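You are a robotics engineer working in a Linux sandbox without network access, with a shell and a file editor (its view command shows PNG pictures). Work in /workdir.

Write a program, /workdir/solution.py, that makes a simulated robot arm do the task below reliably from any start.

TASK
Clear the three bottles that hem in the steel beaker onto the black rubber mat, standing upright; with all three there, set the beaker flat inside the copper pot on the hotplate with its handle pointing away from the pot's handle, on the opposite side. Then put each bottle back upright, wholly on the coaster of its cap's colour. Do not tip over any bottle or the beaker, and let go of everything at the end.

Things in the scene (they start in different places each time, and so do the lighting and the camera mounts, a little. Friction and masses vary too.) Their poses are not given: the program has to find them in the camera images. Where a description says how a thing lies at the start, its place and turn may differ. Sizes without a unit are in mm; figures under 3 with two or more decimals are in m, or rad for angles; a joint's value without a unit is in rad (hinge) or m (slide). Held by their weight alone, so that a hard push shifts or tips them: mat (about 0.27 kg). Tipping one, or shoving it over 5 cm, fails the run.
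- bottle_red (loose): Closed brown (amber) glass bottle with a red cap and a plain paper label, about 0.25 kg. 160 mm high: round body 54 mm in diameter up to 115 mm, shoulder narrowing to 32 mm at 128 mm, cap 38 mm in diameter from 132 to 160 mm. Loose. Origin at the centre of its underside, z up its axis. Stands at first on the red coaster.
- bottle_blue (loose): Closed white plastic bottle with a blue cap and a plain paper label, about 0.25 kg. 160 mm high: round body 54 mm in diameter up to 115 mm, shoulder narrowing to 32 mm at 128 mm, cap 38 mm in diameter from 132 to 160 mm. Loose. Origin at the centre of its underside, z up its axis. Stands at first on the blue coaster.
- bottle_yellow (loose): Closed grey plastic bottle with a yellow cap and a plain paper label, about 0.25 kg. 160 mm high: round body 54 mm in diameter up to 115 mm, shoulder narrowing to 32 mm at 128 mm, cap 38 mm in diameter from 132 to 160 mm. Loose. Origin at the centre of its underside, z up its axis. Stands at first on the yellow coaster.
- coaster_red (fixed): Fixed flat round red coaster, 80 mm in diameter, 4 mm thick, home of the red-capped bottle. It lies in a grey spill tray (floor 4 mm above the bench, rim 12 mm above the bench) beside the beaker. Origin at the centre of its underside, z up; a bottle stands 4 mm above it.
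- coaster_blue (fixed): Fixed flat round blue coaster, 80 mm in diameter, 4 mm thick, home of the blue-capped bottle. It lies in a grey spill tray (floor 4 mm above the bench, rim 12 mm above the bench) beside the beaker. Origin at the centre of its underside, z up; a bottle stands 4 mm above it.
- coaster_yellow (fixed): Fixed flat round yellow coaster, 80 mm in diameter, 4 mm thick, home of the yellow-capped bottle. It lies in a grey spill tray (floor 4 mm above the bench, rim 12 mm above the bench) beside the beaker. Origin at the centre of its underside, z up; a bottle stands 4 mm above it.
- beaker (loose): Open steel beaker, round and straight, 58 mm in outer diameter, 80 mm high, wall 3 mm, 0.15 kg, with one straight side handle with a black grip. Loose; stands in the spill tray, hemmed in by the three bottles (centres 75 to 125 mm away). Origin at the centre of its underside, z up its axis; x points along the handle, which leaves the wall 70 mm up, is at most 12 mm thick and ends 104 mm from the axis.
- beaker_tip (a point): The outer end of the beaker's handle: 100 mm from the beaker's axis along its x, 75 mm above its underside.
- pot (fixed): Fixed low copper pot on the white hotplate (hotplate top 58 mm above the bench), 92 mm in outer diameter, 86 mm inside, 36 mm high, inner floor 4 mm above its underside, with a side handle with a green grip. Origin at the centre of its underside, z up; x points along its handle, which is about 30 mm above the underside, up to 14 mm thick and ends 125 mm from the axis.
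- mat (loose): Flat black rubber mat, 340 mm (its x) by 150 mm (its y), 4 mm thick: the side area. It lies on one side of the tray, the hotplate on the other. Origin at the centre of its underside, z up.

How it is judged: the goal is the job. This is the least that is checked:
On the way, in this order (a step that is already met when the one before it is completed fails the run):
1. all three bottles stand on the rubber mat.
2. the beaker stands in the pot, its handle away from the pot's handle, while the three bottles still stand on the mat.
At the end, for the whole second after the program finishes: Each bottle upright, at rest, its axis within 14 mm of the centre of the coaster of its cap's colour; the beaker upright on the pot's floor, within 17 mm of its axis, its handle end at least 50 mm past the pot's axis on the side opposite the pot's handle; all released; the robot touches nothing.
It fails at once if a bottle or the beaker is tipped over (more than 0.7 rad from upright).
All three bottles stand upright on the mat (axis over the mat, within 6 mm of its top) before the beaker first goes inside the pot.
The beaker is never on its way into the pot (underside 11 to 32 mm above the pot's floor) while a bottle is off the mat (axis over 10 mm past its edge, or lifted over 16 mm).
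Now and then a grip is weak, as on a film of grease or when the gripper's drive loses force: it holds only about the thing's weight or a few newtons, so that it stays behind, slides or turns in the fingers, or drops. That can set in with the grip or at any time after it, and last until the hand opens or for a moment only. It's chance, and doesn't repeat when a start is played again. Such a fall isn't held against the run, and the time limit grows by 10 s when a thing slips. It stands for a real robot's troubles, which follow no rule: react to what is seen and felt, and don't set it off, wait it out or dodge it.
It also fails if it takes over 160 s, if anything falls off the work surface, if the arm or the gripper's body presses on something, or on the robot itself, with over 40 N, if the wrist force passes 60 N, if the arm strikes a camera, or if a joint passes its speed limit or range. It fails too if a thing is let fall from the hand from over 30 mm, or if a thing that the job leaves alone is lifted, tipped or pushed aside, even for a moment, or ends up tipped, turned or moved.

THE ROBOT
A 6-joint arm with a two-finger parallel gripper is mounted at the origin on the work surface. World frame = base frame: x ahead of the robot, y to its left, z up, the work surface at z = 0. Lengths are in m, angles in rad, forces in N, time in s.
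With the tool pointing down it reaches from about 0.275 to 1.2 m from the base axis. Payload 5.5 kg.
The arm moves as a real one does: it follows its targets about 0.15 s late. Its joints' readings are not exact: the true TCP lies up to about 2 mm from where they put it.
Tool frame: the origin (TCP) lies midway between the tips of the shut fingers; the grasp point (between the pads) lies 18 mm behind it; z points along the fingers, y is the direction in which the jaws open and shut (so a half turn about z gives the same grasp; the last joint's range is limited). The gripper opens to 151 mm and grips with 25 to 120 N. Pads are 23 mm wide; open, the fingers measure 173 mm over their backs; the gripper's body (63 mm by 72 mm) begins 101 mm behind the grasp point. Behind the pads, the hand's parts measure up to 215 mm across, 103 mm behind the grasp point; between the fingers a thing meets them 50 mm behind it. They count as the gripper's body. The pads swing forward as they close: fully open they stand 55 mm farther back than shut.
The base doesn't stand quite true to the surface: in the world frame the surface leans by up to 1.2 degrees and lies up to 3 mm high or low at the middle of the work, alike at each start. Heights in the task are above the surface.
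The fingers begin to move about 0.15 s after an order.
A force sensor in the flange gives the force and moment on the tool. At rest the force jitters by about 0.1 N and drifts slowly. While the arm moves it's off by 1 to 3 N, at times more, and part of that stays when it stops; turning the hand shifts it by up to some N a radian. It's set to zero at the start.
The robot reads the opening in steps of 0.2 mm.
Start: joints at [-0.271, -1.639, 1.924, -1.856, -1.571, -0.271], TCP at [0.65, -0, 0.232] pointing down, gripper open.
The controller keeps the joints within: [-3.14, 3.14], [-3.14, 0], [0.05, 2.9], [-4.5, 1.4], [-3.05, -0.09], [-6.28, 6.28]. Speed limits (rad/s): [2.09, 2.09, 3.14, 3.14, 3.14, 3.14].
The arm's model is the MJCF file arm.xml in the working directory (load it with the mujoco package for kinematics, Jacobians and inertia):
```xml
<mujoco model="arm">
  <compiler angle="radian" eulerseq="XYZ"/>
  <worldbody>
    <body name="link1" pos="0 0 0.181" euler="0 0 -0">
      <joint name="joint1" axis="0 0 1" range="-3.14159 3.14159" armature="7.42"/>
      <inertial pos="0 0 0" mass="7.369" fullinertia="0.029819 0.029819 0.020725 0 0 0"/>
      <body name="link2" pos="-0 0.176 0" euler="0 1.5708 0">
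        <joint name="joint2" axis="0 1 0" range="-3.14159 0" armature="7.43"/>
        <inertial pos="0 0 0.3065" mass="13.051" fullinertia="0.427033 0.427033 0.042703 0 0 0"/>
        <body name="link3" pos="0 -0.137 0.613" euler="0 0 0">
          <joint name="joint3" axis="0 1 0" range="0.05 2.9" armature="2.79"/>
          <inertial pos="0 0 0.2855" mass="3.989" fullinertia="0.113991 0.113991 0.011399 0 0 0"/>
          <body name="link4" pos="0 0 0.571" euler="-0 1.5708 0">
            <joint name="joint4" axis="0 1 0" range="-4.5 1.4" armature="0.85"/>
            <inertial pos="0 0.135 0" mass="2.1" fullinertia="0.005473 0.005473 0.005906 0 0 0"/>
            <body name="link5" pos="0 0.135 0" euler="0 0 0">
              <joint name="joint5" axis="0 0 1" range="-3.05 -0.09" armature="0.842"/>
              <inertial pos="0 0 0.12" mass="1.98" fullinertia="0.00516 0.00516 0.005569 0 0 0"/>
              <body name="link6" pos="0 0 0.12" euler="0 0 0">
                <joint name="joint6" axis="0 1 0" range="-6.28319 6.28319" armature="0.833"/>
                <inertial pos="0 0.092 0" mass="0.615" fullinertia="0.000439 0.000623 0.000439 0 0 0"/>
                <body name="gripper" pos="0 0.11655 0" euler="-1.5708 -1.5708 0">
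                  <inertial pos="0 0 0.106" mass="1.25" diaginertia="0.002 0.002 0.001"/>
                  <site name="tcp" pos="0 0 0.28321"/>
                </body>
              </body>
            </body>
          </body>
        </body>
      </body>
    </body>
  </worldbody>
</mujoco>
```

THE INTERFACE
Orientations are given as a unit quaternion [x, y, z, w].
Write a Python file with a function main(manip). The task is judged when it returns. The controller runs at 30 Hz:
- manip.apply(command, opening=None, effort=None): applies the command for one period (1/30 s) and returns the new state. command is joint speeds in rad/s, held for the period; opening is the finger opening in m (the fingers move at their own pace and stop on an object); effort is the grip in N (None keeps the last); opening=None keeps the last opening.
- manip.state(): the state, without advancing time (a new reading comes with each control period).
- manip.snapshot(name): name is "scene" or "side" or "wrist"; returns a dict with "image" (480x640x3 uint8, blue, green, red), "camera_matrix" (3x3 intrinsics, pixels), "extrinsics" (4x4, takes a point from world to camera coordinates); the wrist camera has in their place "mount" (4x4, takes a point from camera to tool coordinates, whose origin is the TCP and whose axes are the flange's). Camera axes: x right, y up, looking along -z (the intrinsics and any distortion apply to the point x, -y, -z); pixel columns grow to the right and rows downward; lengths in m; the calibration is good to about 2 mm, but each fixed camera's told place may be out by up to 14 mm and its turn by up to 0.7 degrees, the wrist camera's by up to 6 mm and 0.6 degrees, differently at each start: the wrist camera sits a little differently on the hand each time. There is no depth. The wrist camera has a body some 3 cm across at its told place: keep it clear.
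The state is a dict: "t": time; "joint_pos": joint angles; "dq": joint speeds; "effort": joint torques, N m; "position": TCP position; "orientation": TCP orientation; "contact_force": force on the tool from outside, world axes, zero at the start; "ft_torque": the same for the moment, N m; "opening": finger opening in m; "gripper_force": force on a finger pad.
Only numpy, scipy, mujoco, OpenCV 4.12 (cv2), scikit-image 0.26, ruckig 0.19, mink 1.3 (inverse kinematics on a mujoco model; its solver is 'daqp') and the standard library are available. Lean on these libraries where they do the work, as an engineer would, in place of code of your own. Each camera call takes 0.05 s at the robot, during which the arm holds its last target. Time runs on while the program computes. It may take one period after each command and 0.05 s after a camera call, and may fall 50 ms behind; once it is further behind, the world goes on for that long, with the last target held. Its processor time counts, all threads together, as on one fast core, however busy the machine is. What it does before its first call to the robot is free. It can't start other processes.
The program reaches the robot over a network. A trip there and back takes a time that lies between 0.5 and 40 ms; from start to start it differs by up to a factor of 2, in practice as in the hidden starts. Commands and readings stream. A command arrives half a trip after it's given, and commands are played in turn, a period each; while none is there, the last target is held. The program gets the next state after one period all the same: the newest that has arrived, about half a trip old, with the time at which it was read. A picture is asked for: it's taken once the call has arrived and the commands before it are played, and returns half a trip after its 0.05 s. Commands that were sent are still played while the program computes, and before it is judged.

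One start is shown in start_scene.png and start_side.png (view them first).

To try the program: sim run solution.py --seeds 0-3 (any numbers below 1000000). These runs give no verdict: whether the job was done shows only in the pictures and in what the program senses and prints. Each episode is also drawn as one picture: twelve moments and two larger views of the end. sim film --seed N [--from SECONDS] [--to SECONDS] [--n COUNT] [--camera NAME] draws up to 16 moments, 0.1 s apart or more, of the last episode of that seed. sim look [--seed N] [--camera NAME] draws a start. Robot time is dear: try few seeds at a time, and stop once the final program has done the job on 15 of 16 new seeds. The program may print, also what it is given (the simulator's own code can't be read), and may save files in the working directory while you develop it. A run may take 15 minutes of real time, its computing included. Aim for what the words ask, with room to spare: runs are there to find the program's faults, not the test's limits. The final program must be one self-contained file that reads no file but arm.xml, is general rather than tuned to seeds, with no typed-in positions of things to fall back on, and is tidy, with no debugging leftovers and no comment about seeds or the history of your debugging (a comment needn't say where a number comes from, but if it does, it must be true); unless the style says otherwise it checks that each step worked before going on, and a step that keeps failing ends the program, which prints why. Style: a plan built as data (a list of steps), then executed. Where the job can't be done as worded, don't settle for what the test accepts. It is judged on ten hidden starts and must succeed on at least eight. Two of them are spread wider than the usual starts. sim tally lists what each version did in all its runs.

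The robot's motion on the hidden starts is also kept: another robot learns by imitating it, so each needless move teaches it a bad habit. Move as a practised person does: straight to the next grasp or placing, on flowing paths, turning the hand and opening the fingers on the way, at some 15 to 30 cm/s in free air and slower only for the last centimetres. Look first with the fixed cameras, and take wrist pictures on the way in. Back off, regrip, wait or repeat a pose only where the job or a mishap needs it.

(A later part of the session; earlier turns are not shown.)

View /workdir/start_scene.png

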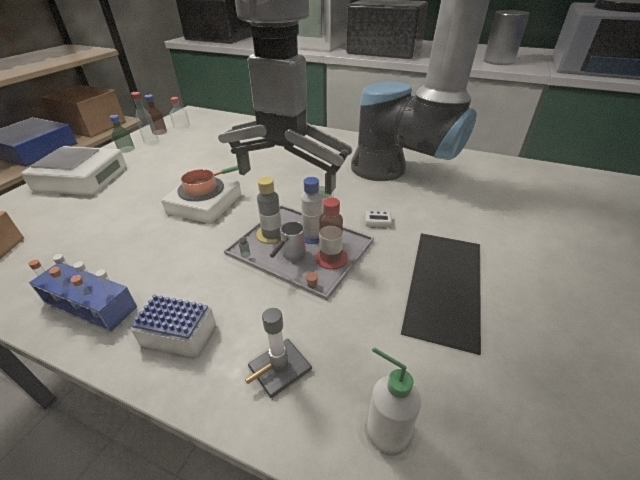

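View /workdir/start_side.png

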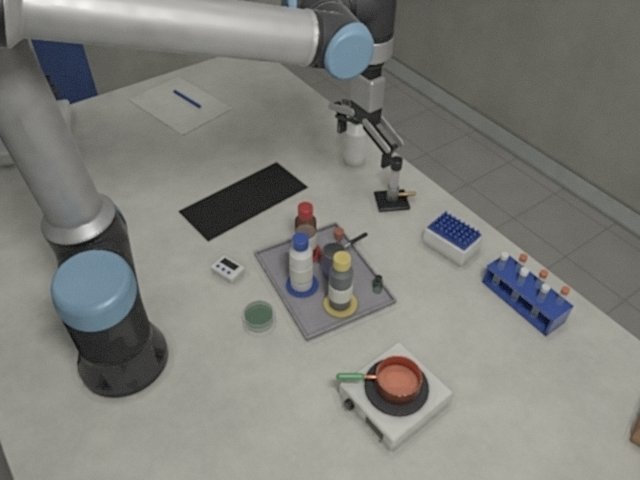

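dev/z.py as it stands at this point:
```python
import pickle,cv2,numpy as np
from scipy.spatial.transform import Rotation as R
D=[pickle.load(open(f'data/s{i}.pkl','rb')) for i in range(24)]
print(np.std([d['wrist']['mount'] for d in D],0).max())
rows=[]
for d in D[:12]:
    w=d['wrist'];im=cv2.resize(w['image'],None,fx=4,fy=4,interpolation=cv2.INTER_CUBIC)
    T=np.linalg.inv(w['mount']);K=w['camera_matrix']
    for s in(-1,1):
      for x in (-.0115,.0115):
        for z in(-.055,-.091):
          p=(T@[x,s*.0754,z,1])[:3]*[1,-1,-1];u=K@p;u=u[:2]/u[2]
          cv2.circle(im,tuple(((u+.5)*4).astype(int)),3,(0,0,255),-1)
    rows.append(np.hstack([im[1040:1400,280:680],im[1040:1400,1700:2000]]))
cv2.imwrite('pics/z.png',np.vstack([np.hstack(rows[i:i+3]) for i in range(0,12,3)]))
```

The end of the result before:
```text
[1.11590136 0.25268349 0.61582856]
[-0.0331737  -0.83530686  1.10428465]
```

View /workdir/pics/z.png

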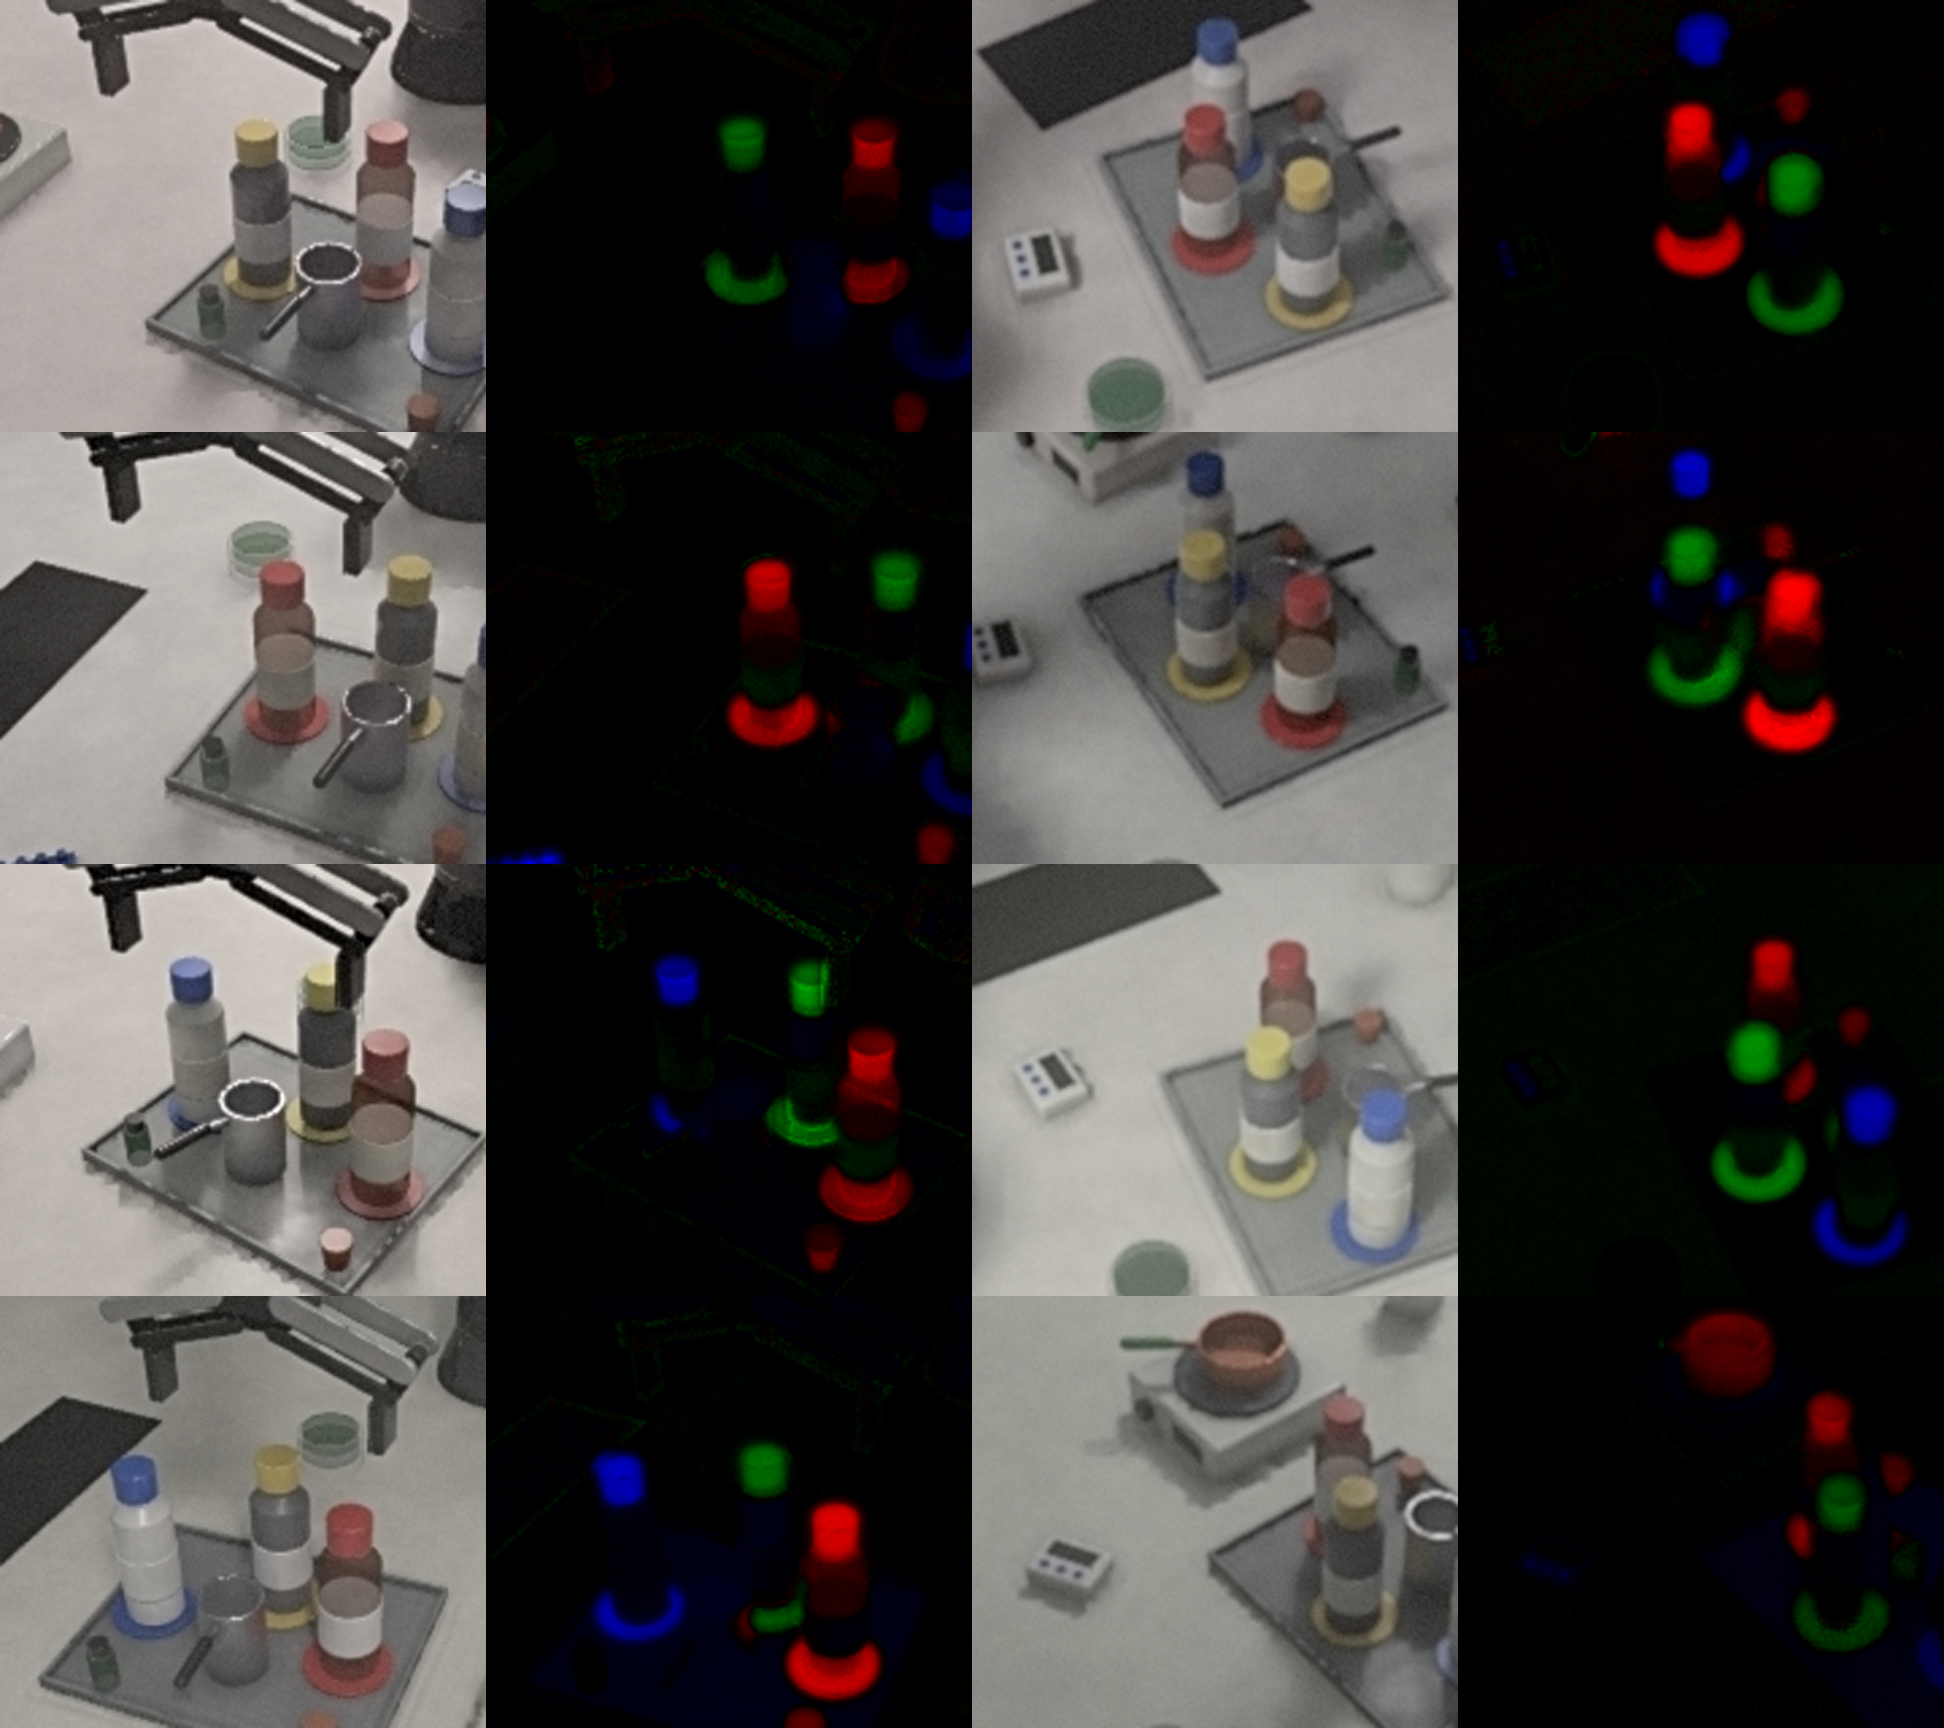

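```bash
cd /workdir; cat > dev/p1.py <<'E'
"""Clear three bottles onto the mat, set the beaker in the pot, and put the bottles back.

The poses of the things, the errors of the three camera mounts and the lean of the bench are
estimated together in one Kalman filter, which is fed with outlines fitted in the pictures.
The job is a list of transfers; each is checked by sight and by touch as it is carried out.
Units are m, rad, N and s. A "height" is measured from the bench, a "z" in the world frame.
"""
import itertools
from collections import deque
from dataclasses import dataclass

import cv2
import mink
import mujoco
import numpy as np
from ruckig import InputParameter, OutputParameter, Ruckig
from scipy.ndimage import uniform_filter1d
from scipy.spatial.transform import Rotation

cv2.setNumThreads(1)

# The things, from the task's description.
BOTTLES = ("red", "blue", "yellow")
BOTTLE_RADIUS, BOTTLE_HEIGHT = 0.027, 0.160
CAP_RADIUS, CAP_BOTTOM = 0.019, 0.132
COASTER_RADIUS, COASTER_TOP = 0.040, 0.008
BEAKER_RADIUS, BEAKER_HEIGHT, BEAKER_WALL = 0.029, 0.080, 0.003
BEAKER_HANDLE_HEIGHT, BEAKER_HANDLE_END = 0.075, 0.104
POT_RADIUS, POT_BOTTOM, POT_FLOOR, POT_RIM = 0.046, 0.058, 0.062, 0.094
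POT_HANDLE_HEIGHT, POT_HANDLE_END = 0.088, 0.125
MAT_LENGTH, MAT_WIDTH, MAT_TOP = 0.340, 0.150, 0.004
TRAY_FLOOR = 0.004

# The hand.
PAD_HALF_WIDTH = 0.0105      # at the tip, where the pad is a little narrower
PAD_LENGTH = 0.036
FINGER_LINK = 0.080          # the pads swing on links of about this length


class Failure(Exception):
    """A step did not work; the message says why."""


def wrap(angle):
    return (angle + np.pi) % (2 * np.pi) - np.pi


def heading(angle):
    """Horizontal unit vector(s) at the given angle(s)."""
    return np.stack([np.cos(angle), np.sin(angle)], axis=-1)


def pad_setback(opening):
    """How far behind the TCP the fingertips stand at this opening."""
    return FINGER_LINK - np.sqrt(FINGER_LINK ** 2 - (opening / 2) ** 2)


# ---------------------------------------------------------------------------------- pictures

class Picture:
    """One camera image, with its told pose and its colour cues."""

    CUES = {
        "red": lambda b, g, r: r - g - np.abs(g - b),
        "blue": lambda b, g, r: b - np.maximum(r, g),
        "yellow": lambda b, g, r: np.minimum(r, g) - b - 0.7 * np.abs(r - g),
        "copper": lambda b, g, r: np.minimum(r - g, 2.5 * (g - b)),
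        "warm": lambda b, g, r: r - g,
        "green": lambda b, g, r: g - np.maximum(r, b),
        "light": lambda b, g, r: g,
        "dark": lambda b, g, r: -g,
    }

    def __init__(self, camera, shot, tool=None, velocity=np.zeros(3)):
        self.camera, self.tool, self.velocity = camera, tool, velocity
        self.intrinsics = np.asarray(shot["camera_matrix"])
        told = tool @ shot["mount"] if camera == "wrist" else np.linalg.inv(shot["extrinsics"])
        self.pose = told @ np.diag([1.0, -1.0, -1.0, 1.0])
        image = shot["image"]
        pixels = image[::8, ::8].reshape(-1, 3)
        white = np.median(pixels[pixels[:, 1] >= np.median(pixels[:, 1])], axis=0)
        smooth = cv2.split(cv2.GaussianBlur(image, (3, 3), 0.7))
        self.channels = [c.astype(np.float32) * np.float32(1 / w) for c, w in zip(smooth, white)]
        self.cues = {}

    def cue(self, name):
        if name not in self.cues:
            self.cues[name] = self.CUES[name](*self.channels)
        return self.cues[name]

    def sample(self, cue, pixels):
        """The cue at an array of pixel positions of any shape (..., 2)."""
        flat = pixels.reshape(-1, pixels.shape[-2], 2).astype(np.float32)
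        values = cv2.remap(self.cue(cue), flat, None, cv2.INTER_LINEAR, borderMode=cv2.BORDER_REPLICATE)
        return values.reshape(pixels.shape[:-1])

    def contains(self, pixels, margin=4):
        size = np.array(self.channels[0].shape[::-1])
        return np.all((pixels > margin) & (pixels < size - 1 - margin), axis=-1)


@dataclass
class Outline:
    """A contour to look for: points on it and points just inside it, in the thing's own frame."""
    points: np.ndarray
    inner: np.ndarray
    cue: str
    contrast: float          # the least response that counts as an edge
    share: float             # the least share of the points that must be found
    ridge: bool = False      # a thin bright line rather than a step


def ring(radius, height, count):
    return np.column_stack([radius * heading(np.arange(count) * 2 * np.pi / count), np.full(count, height)])


def edges(corners, per_edge, centre, closed=True):
    """Points along a flat polygon's edges, and their neighbours on the side of the centre."""
    points, inner = [], []
    corners = np.asarray(corners, float)
    for a, b in list(zip(corners, np.roll(corners, -1, axis=0)))[:None if closed else -1]:
        along = (b - a) / np.linalg.norm(b - a)
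        inward = (centre - a) - along * ((centre - a) @ along)
        line = a + np.outer((np.arange(per_edge) + 1) / (per_edge + 1), b - a)
        points.append(line)
    return np.vstack(points)
E
echo
```

```bash
cd /workdir; python - <<'E'
s=open('dev/p1.py').read()
s=s[:s.index('@dataclass\nclass Outline')]
open('dev/p1.py','w').write(s)
E
cat > dev/p2.py <<'E'
@dataclass(frozen=True)
class Shape:
    """A convex part of a thing, and how its outline shows in a picture."""
    vertices: np.ndarray     # in the thing's own frame
    cue: str                 # the cue that is higher inside the outline
    contrast: float          # the least step in the cue that counts as an edge
    share: float             # the least share of the outline that must be found
    ridge: bool = False      # the outline is a thin bright line, not a step
    blur: float = 0.6        # by how many pixels the whole outline may be misplaced


def cylinder(radius, *heights):
    circle = radius * heading(np.linspace(0, 2 * np.pi, 48, endpoint=False))
    return np.vstack([np.column_stack([circle, np.full(len(circle), h)]) for h in heights])


def box(xs, ys, zs):
    return np.array(list(itertools.product(xs, ys, zs)))


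def pad_shape(side, opening):
    """The free end of one finger, in the tool frame."""
    tip, face = -pad_setback(opening), opening / 2
    vertices = box((-PAD_HALF_WIDTH, PAD_HALF_WIDTH), (side * face, side * (face + 0.011)), (tip, tip - 0.03))
    return Shape(vertices, "dark", 0.10, 0.25, blur=1.2)


SHAPES = {
    **{c: Shape(cylinder(CAP_RADIUS, CAP_BOTTOM, BOTTLE_HEIGHT), c, 0.035, 0.5) for c in BOTTLES},
    **{f"{c} coaster": Shape(cylinder(COASTER_RADIUS, 0, 0.004), c, 0.03, 0.4) for c in BOTTLES},
    "beaker": Shape(cylinder(BEAKER_RADIUS - BEAKER_WALL / 2, BEAKER_HEIGHT), "light", 0.04, 0.5, ridge=True),
    "pot": Shape(cylinder(POT_RADIUS, 0, POT_RIM - POT_BOTTOM), "warm", 0.05, 0.45),
    "mat": Shape(box((-MAT_LENGTH / 2, MAT_LENGTH / 2), (-MAT_WIDTH / 2, MAT_WIDTH / 2), (0, MAT_TOP)),
                 "dark", 0.15, 0.35),
}


# ---------------------------------------------------------------------------------- the scene

class Scene:
    """Extended Kalman filter over the camera mounts, the bench and the things.

    A standing thing has the state (x, y, yaw) and a known height for its underside.
    The thing in the hand has (x, y, z, swing): its origin in the tool frame and its turn
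    about the line between the pads.
    """

    OUTLINE_POINTS = 48

    def __init__(self, centre):
        self.centre = np.array(centre[:2])
        self.mean, self.cov, self.slots = np.zeros(0), np.zeros((0, 0)), {}
        self.stands_at, self.held, self.last_picture = {}, None, None
        for camera, shift, turn in (("scene", 0.008, 0.007), ("side", 0.008, 0.007), ("wrist", 0.003, 0.005)):
            self.reset(camera, np.zeros(6), [shift] * 3 + [turn] * 3)
        self.reset("bench", np.zeros(3), [0.0025, 0.012, 0.012])

    def __getitem__(self, name):
        return self.mean[self.slots[name]].copy()

    def reset(self, name, mean, spread):
        """Start a block of the state afresh; spread is its deviations or its covariance."""
        if name not in self.slots:
            self.slots[name] = np.arange(len(mean)) + len(self.mean)
            self.mean, self.cov = np.pad(self.mean, (0, len(mean))), np.pad(self.cov, (0, len(mean)))
        slot = self.slots[name]
        self.mean[slot], self.cov[slot], self.cov[:, slot] = mean, 0, 0
        self.cov[np.ix_(slot, slot)] = spread if np.ndim(spread) == 2 else np.diag(np.square(spread))

    def loosen(self, name, deviations):
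        slot = self.slots[name]
        self.cov[slot, slot] += np.square(deviations)

    def stand(self, name, xy, height, deviation, yaw=0.0, yaw_deviation=0.0):
        self.stands_at[name] = height
        self.reset(name, [*xy, yaw], [deviation, deviation, yaw_deviation])

    def xy(self, name):
        return self[name][:2]

    def world(self, xy, height, state=None):
        """The world point(s) at a height above the place(s) xy on the bench."""
        level, *slope = (self.mean if state is None else state)[self.slots["bench"]]
        xy = np.asarray(xy)
        z = level + (xy - self.centre) @ slope + height
        return np.concatenate([xy - np.multiply(slope, height), z[..., None]], axis=-1)

    def project(self, picture, points, state=None):
        error = (self.mean if state is None else state)[self.slots[picture.camera]]
        told = (points - picture.pose[:3, 3]) @ picture.pose[:3, :3]
        seen = (told - error[:3]) @ cv2.Rodrigues(error[3:])[0]
        pixels = seen @ picture.intrinsics.T
        return pixels[..., :2] / np.maximum(pixels[..., 2:], 0.01)

    def draw(self, picture, name, points, state=None):
        """The pixels at which points of a thing (or of the "hand") should appear."""
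        state = self.mean if state is None else state
        if name in ("hand", self.held):
            if name == self.held:
                *origin, swing = state[self.slots["grip"]]
                pivot = np.array([0, 0, -PAD_LENGTH / 2])
                points = (points * (1, -1, -1) + origin - pivot) @ cv2.Rodrigues(np.array([0, -swing, 0]))[0] + pivot
            return self.project(picture, points @ picture.tool[:3, :3].T + picture.tool[:3, 3], state)
        x, y, yaw = state[self.slots[name]]
        slope = state[self.slots["bench"]][1:]
        flat = points[..., :2] @ np.array([heading(yaw), heading(yaw + np.pi / 2)]) + (x, y)
        spots = self.world(flat, 0.0, state) + (points[..., 2:] + self.stands_at[name]) * np.append(-slope, 1)
        return self.project(picture, spots + state[self.slots["shot"]], state)

    def begin(self, picture):
        """Allow for the error in where the hand was when this picture was taken."""
        if picture is not self.last_picture:
            self.last_picture = picture
            drift = 0.012 * picture.velocity
            self.reset("shot", np.zeros(3), 0.0006 ** 2 * np.eye(3) + np.outer(drift, drift))

    def outline(self, picture, name, shape):
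        """Evenly spaced points on the shape's expected silhouette, and the outward normals there."""
        pixels = self.draw(picture, name, shape.vertices)
        hull = cv2.convexHull(pixels.astype(np.float32), returnPoints=False).ravel()
        hull = np.append(hull, hull[0])
        sides = np.diff(pixels[hull], axis=0)
        lengths = np.linalg.norm(sides, axis=1) + 1e-9
        ends = np.cumsum(lengths)
        along = (np.arange(self.OUTLINE_POINTS) + 0.5) * ends[-1] / self.OUTLINE_POINTS
        side = np.searchsorted(ends, along)
        left = ((ends[side] - along) / lengths[side])[:, None]
        points = left * shape.vertices[hull[side]] + (1 - left) * shape.vertices[hull[side + 1]]
        return points, sides[side, ::-1] * (1, -1) / lengths[side, None]

    def observe(self, picture, name, shape=None):
        """Find a thing's outline near where it is expected and learn from it. True if found."""
        shape = shape or SHAPES[name]
        self.begin(picture)
        points, normals = self.outline(picture, name, shape)
        pixels = self.draw(picture, name, points)
        inside = picture.contains(pixels)
        needed = shape.share * len(points)
        if inside.sum() < needed:
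            return False
        points, normals, pixels = points[inside], normals[inside], pixels[inside]

        blocks = [picture.camera] + ([] if name == "hand" else ["grip"] if name == self.held else [name, "bench", "shot"])
        jacobian = np.zeros((len(points), 2, len(self.mean)))
        for i in np.concatenate([self.slots[block] for block in blocks]):
            nudged = self.mean.copy()
            nudged[i] += 1e-5
            jacobian[:, :, i] = (self.draw(picture, name, points, nudged) - pixels) / 1e-5
        centre = jacobian.mean(axis=0)
        shift = best_shift(picture, shape, pixels, normals, centre @ self.cov @ centre.T + 1.5 * np.eye(2))
        offsets, strong = edge_offsets(picture, shape, pixels + shift, normals)
        innovation = normals @ shift + offsets

        model = np.einsum("na,nas->ns", normals, jacobian)
        shared = shape.blur ** 2 * (normals @ normals.T + (0.1 if shape.ridge else 2.0))
        prior = model @ self.cov @ model.T + shared
        misfit = offsets - (np.median(offsets[strong]) if strong.any() else 0)
        for scale in (2.0, 1.2, 0.8, 0.8):
            noise = np.diag(np.where(strong, 0.6 ** 2 * (1 + (misfit / scale) ** 4), 1e8))
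            misfit = innovation - prior @ np.linalg.solve(prior + noise, innovation)
        found = strong & (np.abs(misfit) < 1.2)
        if found.sum() < needed:
            return False
        gain = np.linalg.solve(prior + noise, model @ self.cov).T
        self.mean += gain @ innovation
        self.cov -= gain @ model @ self.cov
        self.cov = (self.cov + self.cov.T) / 2
        return True

    def top_view(self, picture, cue, height, grid):
        """A cue laid out on a grid of bench places, as if all that is seen lay at that height."""
        pixels = self.project(picture, self.world(grid, height))
        return picture.sample(cue, pixels), picture.contains(pixels)


def edge_response(picture, shape, pixels, normals, reach):
    """How much the picture looks like the shape's edge at these pixels."""
    inner, outer = (picture.sample(shape.cue, pixels + sign * reach * normals) for sign in (-1, 1))
    if shape.ridge:
        line = picture.sample(shape.cue, pixels)
        return line - 0.75 * np.maximum(inner, outer) - 0.25 * np.minimum(inner, outer)
    return inner - outer


def best_shift(picture, shape, pixels, normals, covariance):
    """The plausible shift of a whole outline that puts it on the most edges."""
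    spans = np.clip(3.5 * np.sqrt(np.diag(covariance)), 3, 70)
    step = 1.0 if spans.prod() < 300 else 2.0
    shifts = np.stack(np.meshgrid(*(np.arange(-s, s + step, step) for s in spans)), axis=-1).reshape(-1, 2)
    distance = np.sum(shifts @ np.linalg.inv(covariance) * shifts, axis=1)
    shifts, distance = shifts[distance < 16], distance[distance < 16]
    tried = pixels.astype(np.float32) + shifts.astype(np.float32)[:, None]
    response = edge_response(picture, shape, tried, normals.astype(np.float32), 3.0 if shape.ridge else 2.0)
    score = np.tanh(np.maximum(response, 0) / (3 * shape.contrast)).mean(axis=1)
    return shifts[np.argmax(score - 0.004 * distance)]


def edge_offsets(picture, shape, pixels, normals):
    """For each outline point, how far along its normal the edge lies, and whether there is one."""
    offsets = np.arange(-5, 5.01, 0.25)
    tried = pixels + offsets[:, None, None] * normals
    response = edge_response(picture, shape, tried, normals, 3.0 if shape.ridge else 1.5)
    best = np.argmax(response * (1 - 0.015 * offsets[:, None] ** 2), axis=0)
    peak = response[best, np.arange(len(best))]
    weights = np.maximum(response - 0.6 * peak, 0) * (np.abs(offsets[:, None] - offsets[best]) <= 2.5) + 1e-9
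    return offsets @ weights / weights.sum(axis=0), (peak > shape.contrast) & (np.abs(offsets[best]) < 4.5)


# ---------------------------------------------------------------------------------- finding things

CELL = 0.005


def bench_grid(centre, half_x, half_y, cell=CELL):
    xs, ys = (c + np.arange(-half, half + cell / 2, cell) for c, half in zip(centre, (half_x, half_y)))
    return np.stack(np.meshgrid(xs, ys, indexing="ij"), axis=-1)


def disc(radius, cell=CELL):
    cells = round(radius / cell)
    return cv2.getStructuringElement(cv2.MORPH_ELLIPSE, (2 * cells + 1, 2 * cells + 1))


def blobs(view, radius, slack):
    """The strength of the best free-standing spot of this radius within slack of each cell."""
    kernel = disc(0.7 * radius).astype(np.float32)
    spots = cv2.filter2D(np.maximum(view, 0), -1, kernel / kernel.sum())
    spots = cv2.morphologyEx(spots, cv2.MORPH_TOPHAT, disc(1.9 * radius))
    return cv2.GaussianBlur(cv2.dilate(spots, disc(slack)), (0, 0), slack / CELL / 2) + 0.01 * spots


def peak(grid, score):
    cell = np.unravel_index(np.argmax(score), score.shape)
    return grid[cell], score[cell]


def find_bottles(scene, pictures, grid):
    """Where all views agree on a cap above a coaster of the same colour, three close together."""
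    scores = {}
    for colour in BOTTLES:
        caps, coasters = [], []
        for picture in pictures:
            caps.append(blobs(np.multiply(*scene.top_view(picture, colour, 0.154, grid)), CAP_RADIUS + 0.005, 0.015))
            coasters.append(blobs(np.multiply(*scene.top_view(picture, colour, COASTER_TOP, grid)), COASTER_RADIUS, 0.015))
        scores[colour] = np.prod(np.add(caps, 0.02), axis=0) * (np.sum(coasters, axis=0) + 0.02)
    group = peak(grid, np.prod([cv2.blur(cv2.dilate(s, np.ones((55, 55))), (9, 9)) for s in scores.values()], axis=0))[0]
    near = np.linalg.norm(grid - group, axis=-1) < 0.3
    return {colour: peak(grid, score * near)[0] for colour, score in scores.items()}


def find_pot(scene, pictures, grid):
    views = [blobs(np.multiply(*scene.top_view(p, "copper", POT_RIM - 0.015, grid)), POT_RADIUS + 0.005, 0.01)
             for p in pictures]
    free = np.all([np.linalg.norm(grid - scene.xy(c), axis=-1) > 0.11 for c in BOTTLES], axis=0)
    return peak(grid, np.prod(np.add(views, 0.02), axis=0) * free)[0]


def find_mat(scene, pictures, grid):
    """Centre and direction of the dark patch on the bench that has the mat's size."""
    views = [scene.top_view(p, "light", MAT_TOP, grid) for p in pictures]
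    dark = [(light < 0.5) & seen for light, seen in views]
    best = (np.inf, None, None)
    for mask in [np.logical_and(*dark), *dark]:
        mask = cv2.morphologyEx(mask.astype(np.uint8), cv2.MORPH_OPEN, disc(0.025))
        for contour in cv2.findContours(mask, cv2.RETR_EXTERNAL, cv2.CHAIN_APPROX_SIMPLE)[0]:
            corners = grid[0, 0] + cv2.boxPoints(cv2.minAreaRect(contour))[:, ::-1] * CELL
            short, long = sorted((corners[1] - corners[0], corners[2] - corners[1]), key=np.linalg.norm)
            misfit = (abs(np.linalg.norm(long) - MAT_LENGTH) + abs(np.linalg.norm(short) - MAT_WIDTH)
                      + abs(cv2.contourArea(contour) * CELL ** 2 / MAT_LENGTH - MAT_WIDTH))
            if misfit < best[0]:
                best = misfit, corners.mean(axis=0), np.arctan2(long[1], long[0])
    if best[0] > 0.12:
        raise Failure("the mat is not to be seen")
    return best[1:]


def find_beaker(scene, picture, grid):
    """The place on the grid where a wrist picture best shows the beaker's bright rim."""
    cell = grid[1, 0, 0] - grid[0, 0, 0]
    light, seen = scene.top_view(picture, "light", TRAY_FLOOR + BEAKER_HEIGHT, grid)
    lines = np.minimum(cv2.morphologyEx(light, cv2.MORPH_TOPHAT, disc(0.004, cell)), 0.15) * seen
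    radius = np.linalg.norm(bench_grid((0, 0), 0.038, 0.038, cell), axis=-1) - (BEAKER_RADIUS - BEAKER_WALL / 2)
    rim, beside = np.abs(radius) < 0.0015, np.abs(np.abs(radius) - 0.0055) < 0.002
    return cv2.filter2D(lines, -1, (rim / rim.sum() - beside / beside.sum()).astype(np.float32))


ANGLES = np.radians(np.arange(360))


def handle_votes(scene, picture, name, cue, height, start, end, contrast):
    """For each of ANGLES, how clearly a bar stands out from the thing in that direction."""
    radii = np.linspace(start, end, 10)[:, None]
    rows = []
    for aside in (-0.011, -0.002, 0.002, 0.011):
        flat = radii * heading(ANGLES)[:, None] + aside * heading(ANGLES + np.pi / 2)[:, None]
        pixels = scene.draw(picture, name, np.concatenate([flat, np.full((*flat.shape[:2], 1), height)], axis=-1))
        rows.append(picture.sample(cue, pixels))
    clear = (rows[1] + rows[2]) / 2 - np.maximum(rows[0], rows[3])
    votes = np.tanh(np.maximum(clear, 0) * picture.contains(pixels) / contrast).mean(axis=1)
    return uniform_filter1d(votes, 5, mode="wrap")
E
cat > dev/t1.py <<'E'
import pickle,time,sys
exec(open('dev/p1.py').read()+open('dev/p2.py').read())
np.set_printoptions(precision=1,suppress=True,linewidth=200)
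out=[]
for i in range(24):
    d=pickle.load(open(f'data/s{i}.pkl','rb'));t0=time.process_time()
    st=d['state'];T=np.eye(4);T[:3,:3]=Rotation.from_quat(st['orientation']).as_matrix();T[:3,3]=st['position']
    sc=Scene(st['position']);P=[Picture(n,d[n],T) for n in('scene','side','wrist')]
    grid=bench_grid((.65,0),.4,.7)
    for c,xy in find_bottles(sc,P[:2],grid).items():
        sc.stand(c,xy,COASTER_TOP,.015);sc.stand(c+' coaster',xy,TRAY_FLOOR,.015)
    sc.stand('pot',find_pot(sc,P[:2],grid),POT_BOTTOM,.015)
    xy,yaw=find_mat(sc,P[:2],grid);sc.stand('mat',xy,0,.015,yaw,.04)
    x0={n:sc.xy(n) for n in sc.stands_at}
    t1=time.process_time()
    res=[]
    for p in P:
        if p.camera=='wrist': res.append(''.join(str(int(sc.observe(p,'hand',pad_shape(s,st['opening'])))) for s in(-1,1)));w0=sc['wrist']
        res.append(''.join(str(int(sc.observe(p,n))) for n in ['mat','pot',*BOTTLES,*[c+' coaster' for c in BOTTLES]]))
    g=bench_grid(np.mean([sc.xy(c) for c in BOTTLES],0),.16,.16,.001)
    s=find_beaker(sc,P[2],g)
    for c in BOTTLES: r=np.linalg.norm(g-sc.xy(c),axis=-1);s=s*(r>.065)*(r<.14)
    xy,v=peak(g,s);sc.stand('beaker',xy,TRAY_FLOOR,.003);b=sc.observe(P[2],'beaker')
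    hv=handle_votes(sc,P[2],'beaker','dark',.075,.05,.1,.1)
    pv=sum(handle_votes(sc,p,'pot','green',.03,.075,.12,.06) for p in P[:2])
    print(i,res,b,'%.3f'%v,'h %d %.2f pot %d %.2f'%(hv.argmax(),hv.max(),pv.argmax(),pv.max()),'t %.2f %.2f'%(t1-t0,time.process_time()-t1),'bench',sc['bench']*1e3,'wr',sc['wrist']*1e3,'mv',np.array([np.linalg.norm(sc.xy(n)-x0[n]) for n in ['mat','pot',*BOTTLES]])*1e3,'off',np.array([np.linalg.norm(sc.xy(c)-sc.xy(c+' coaster')) for c in BOTTLES])*1e3)
    ims=[]
    for p in P:
        im=d[p.camera]['image'].copy()
        for n in sc.stands_at:
            for u in sc.draw(p,n,sc.outline(p,n,SHAPES[n])[0])[::2]:
                if abs(u).max()<2000: cv2.circle(im,tuple(np.round(u).astype(int)),0,(0,255,0),-1)
        if p.camera=='wrist':
          for s in(-1,1):
            for u in sc.draw(p,'hand',sc.outline(p,'hand',pad_shape(s,st['opening']))[0]): cv2.circle(im,tuple(np.round(u).astype(int)),0,(0,0,255),-1)
        for n,a,l,h in(('beaker',hv,.104,.075),('pot',pv,.125,.03)):
            u=sc.draw(p,n,np.array([[*(l*heading(ANGLES[a.argmax()])),h]]))[0];cv2.circle(im,tuple(np.round(u).astype(int)),2,(255,0,255),-1)
        ims.append(im[110:440])
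    out.append(np.hstack(ims))
for k in range(4): cv2.imwrite(f'pics/o{k}.png',np.vstack(out[k*6:k*6+6]))
E
OMP_NUM_THREADS=1 python dev/t1.py
```

View /workdir/pics/o0.png

```text
0 ['11111111', '11111111', '11', '10000111'] True 0.138 h 355 0.58 pot 223 1.50 t 0.15 0.10 bench [ -2.4 -19.5   0.9] wr [-1.4 -4.3  1.1 -1.5 -1.1  1.9] mv [17.   8.8 15.5 14.3 10.9] off [2.8 3.5 0.2]
1 ['11111111', '11111101', '11', '10001101'] True 0.139 h 98 0.50 pot 127 1.07 t 0.13 0.08 bench [ -3.8 -14.3   0.3] wr [ 3.3 -2.6 -0.1  4.4  3.   2.3] mv [23.9 18.5  3.1  2.1 13.5] off [ 0.8 51.7  3.1]
2 ['11111101', '11111111', '11', '10100101'] True 0.130 h 316 0.78 pot 125 1.03 t 0.13 0.07 bench [ -2.2 -11.3   5. ] wr [ 2.   0.2 -1.6  4.7 -5.4 -7.7] mv [22.8 22.3 26.8 23.1 21.8] off [1.8 1.8 4.6]
3 ['11111111', '11111110', '11', '11000111'] True 0.101 h 355 0.99 pot 227 1.61 t 0.13 0.07 bench [ -2.9 -14.3  -3.4] wr [-0.8 -0.8  0.9  3.2  0.4  1.4] mv [ 7.6  3.4  7.9 13.8  7.9] off [2.6 0.5 3. ]
4 ['11111111', '11111101', '11', '10000111'] True 0.138 h 272 0.58 pot 230 1.37 t 0.12 0.07 bench [ -2.8 -16.7  -1.7] wr [-0.7  0.5 -3.1 -3.6  2.1  2. ] mv [10.8  6.8 12.6  5.5 13.1] off [2.7 0.7 4. ]
5 ['11111111', '11111111', '11', '10010111'] True 0.090 h 28 0.89 pot 118 1.13 t 0.13 0.07 bench [ -3.7 -17.    2. ] wr [-1.7  3.4 -0.9 -2.3  0.8 -2.7] mv [9.6 4.5 4.6 8.6 7.3] off [2.1 1.6 1.8]
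6 ['11111110', '11111111', '11', '10000111'] True 0.129 h 355 0.77 pot 224 1.29 t 0.13 0.07 bench [ -1.8 -12.6   0.7] wr [-1.7 -1.3  3.9  4.4  1.   4.9] mv [12.6 17.5  0.3 13.1  4.6] off [4.5 4.3 1.7]
7 ['11111111', '11111111', '11', '10000011'] True 0.106 h 354 0.91 pot 187 1.10 t 0.12 0.08 bench [ -2.9 -14.6   0.2] wr [ 1.3 -2.3  2.8  0.7 -1.2  4.8] mv [14.8  2.3 12.7  9.4 10.8] off [14.1  3.8  2.2]
8 ['11111111', '11111111', '11', '10000111'] True 0.139 h 82 0.53 pot 167 1.04 t 0.13 0.07 bench [ -4.1 -17.7  -8.3] wr [ 1.3 -3.1  1.2  3.   0.3 -1.6] mv [20.8 13.3 10.6 17.7  5. ] off [2.5 0.8 2.6]
9 ['11111110', '11111111', '11', '10111111'] True 0.128 h 344 0.73 pot 186 1.33 t 0.12 0.07 bench [ -4.5 -13.3   3.2] wr [-2.1 -1.7  1.1 -2.7 -2.7 -1.5] mv [28.4 14.  11.1 16.6 17. ] off [3.5 1.2 4.2]
10 ['11111110', '11111111', '11', '10111111'] True 0.127 h 334 0.87 pot 197 1.17 t 0.12 0.08 bench [ -5.  -13.4   4. ] wr [ 3.  -3.5 -2.2  2.1  1.4  3.4] mv [15.5 10.  16.9 17.2 18.1] off [3.5 2.3 3.8]
11 ['11111101', '11111011', '11', '00100111'] True 0.133 h 339 0.70 pot 251 1.42 t 0.13 0.07 bench [ -4.4 -19.1  -5.8] wr [-1.7 -5.2 -1.7  0.  -3.  -1.1] mv [15.3 14.1 11.4  1.4  4.2] off [1.3 3.4 3.3]
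12 ['11111111', '11111101', '11', '10010111'] True 0.139 h 339 1.00 pot 190 1.46 t 0.12 0.07 bench [ -4.7 -10.   -2.7] wr [-0.6  0.5  3.7  3.6  5.4 -0.2] mv [16.   5.3  8.5 15.3  6. ] off [0.3 2.1 4.2]
13 ['11111111', '11111111', '11', '10000111'] True 0.115 h 68 0.90 pot 181 1.33 t 0.13 0.07 bench [ -3.4 -12.5  -7.5] wr [-2.9 -2.1  3.3 -2.5 -3.2  2.7] mv [ 2.8  7.9 12.2  7.9  5.3] off [1.1 1.2 1.5]
14 ['11111101', '11111111', '11', '10111111'] True 0.077 h 344 0.96 pot 212 1.26 t 0.12 0.07 bench [ -4.9 -10.3   3.3] wr [-1.4 -3.5  0.5  1.8  0.5 -0.2] mv [ 5.1  9.4  4.1 11.5  7.5] off [0.5 4.7 1. ]
15 ['11111111', '11111111', '11', '01001111'] True 0.125 h 5 0.95 pot 162 0.84 t 0.13 0.08 bench [ -2.7 -17.7  -0.9] wr [ 4.9 -0.2  2.4  5.8  5.5  6.3] mv [5.6 8.6 7.9 4.1 6.1] off [2.6 2.  2.9]
16 ['11111111', '11111101', '11', '10000011'] True 0.125 h 1 0.90 pot 123 1.14 t 0.13 0.08 bench [-2.4 -1.3  1.1] wr [ 2.  -5.7  5.7 -0.1 -1.7  7.1] mv [ 6.7  4.6  4.1 17.9  8.1] off [7.6 3.9 5.7]
17 ['11111111', '11111111', '11', '10100111'] True 0.087 h 291 0.83 pot 203 1.60 t 0.13 0.07 bench [ -1.9 -14.7  -7.6] wr [-1.7 -1.   0.4  0.9  0.1  0.8] mv [ 4.6 14.3 10.8  5.9  7. ] off [3.7 2.8 0.3]
18 ['11111011', '11111101', '11', '10111111'] True 0.108 h 353 0.87 pot 116 1.13 t 0.13 0.08 bench [-0.2 -8.9  2.7] wr [ 5.8 -6.7 -4.9  4.2 -5.   0.2] mv [24.7 19.2 18.  17.8 22.2] off [4.  1.3 3.2]
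19 ['11111111', '11111111', '11', '10010111'] True 0.104 h 358 0.75 pot 120 1.02 t 0.13 0.08 bench [ -3.6 -12.6  -1.2] wr [ 2.2 -2.8  0.1 -4.5  3.7 -4.3] mv [6.6 7.4 8.6 0.5 6.5] off [1.8 3.5 3.9]
20 ['11111111', '11111111', '11', '00000111'] True 0.127 h 333 0.52 pot 240 1.53 t 0.13 0.08 bench [ -2.  -12.3  -4.6] wr [-0.6 -1.8  2.6  0.3  2.4  3.5] mv [ 7.9 16.1  6.8  6.1  5.7] off [3.7 3.4 3.4]
21 ['11111111', '11111111', '11', '10000111'] True 0.098 h 306 0.97 pot 114 1.19 t 0.13 0.08 bench [ -2.8 -13.2   1.6] wr [ 0.5 -0.3  1.8 -3.9 -2.4  3.9] mv [ 6.  13.   6.5  7.6 10.6] off [2.8 1.  3.8]
22 ['11111111', '11111011', '11', '11110111'] True 0.114 h 6 0.99 pot 146 1.15 t 0.13 0.07 bench [ -5.6 -16.3   2.4] wr [-0.6 -2.8 -1.1 -2.9 -3.1  6. ] mv [17.7  1.5 13.5  9.7 12.7] off [2.5 2.8 2.6]
23 ['11111111', '11111101', '11', '10000011'] True 0.082 h 5 0.99 pot 126 1.02 t 0.13 0.07 bench [ -3.6 -13.6   1.5] wr [-1.3 -3.1  4.5  3.   0.1 -3.1] mv [17.6 12.2  8.6  4.1  6.8] off [20.9  2.   1.7]
```

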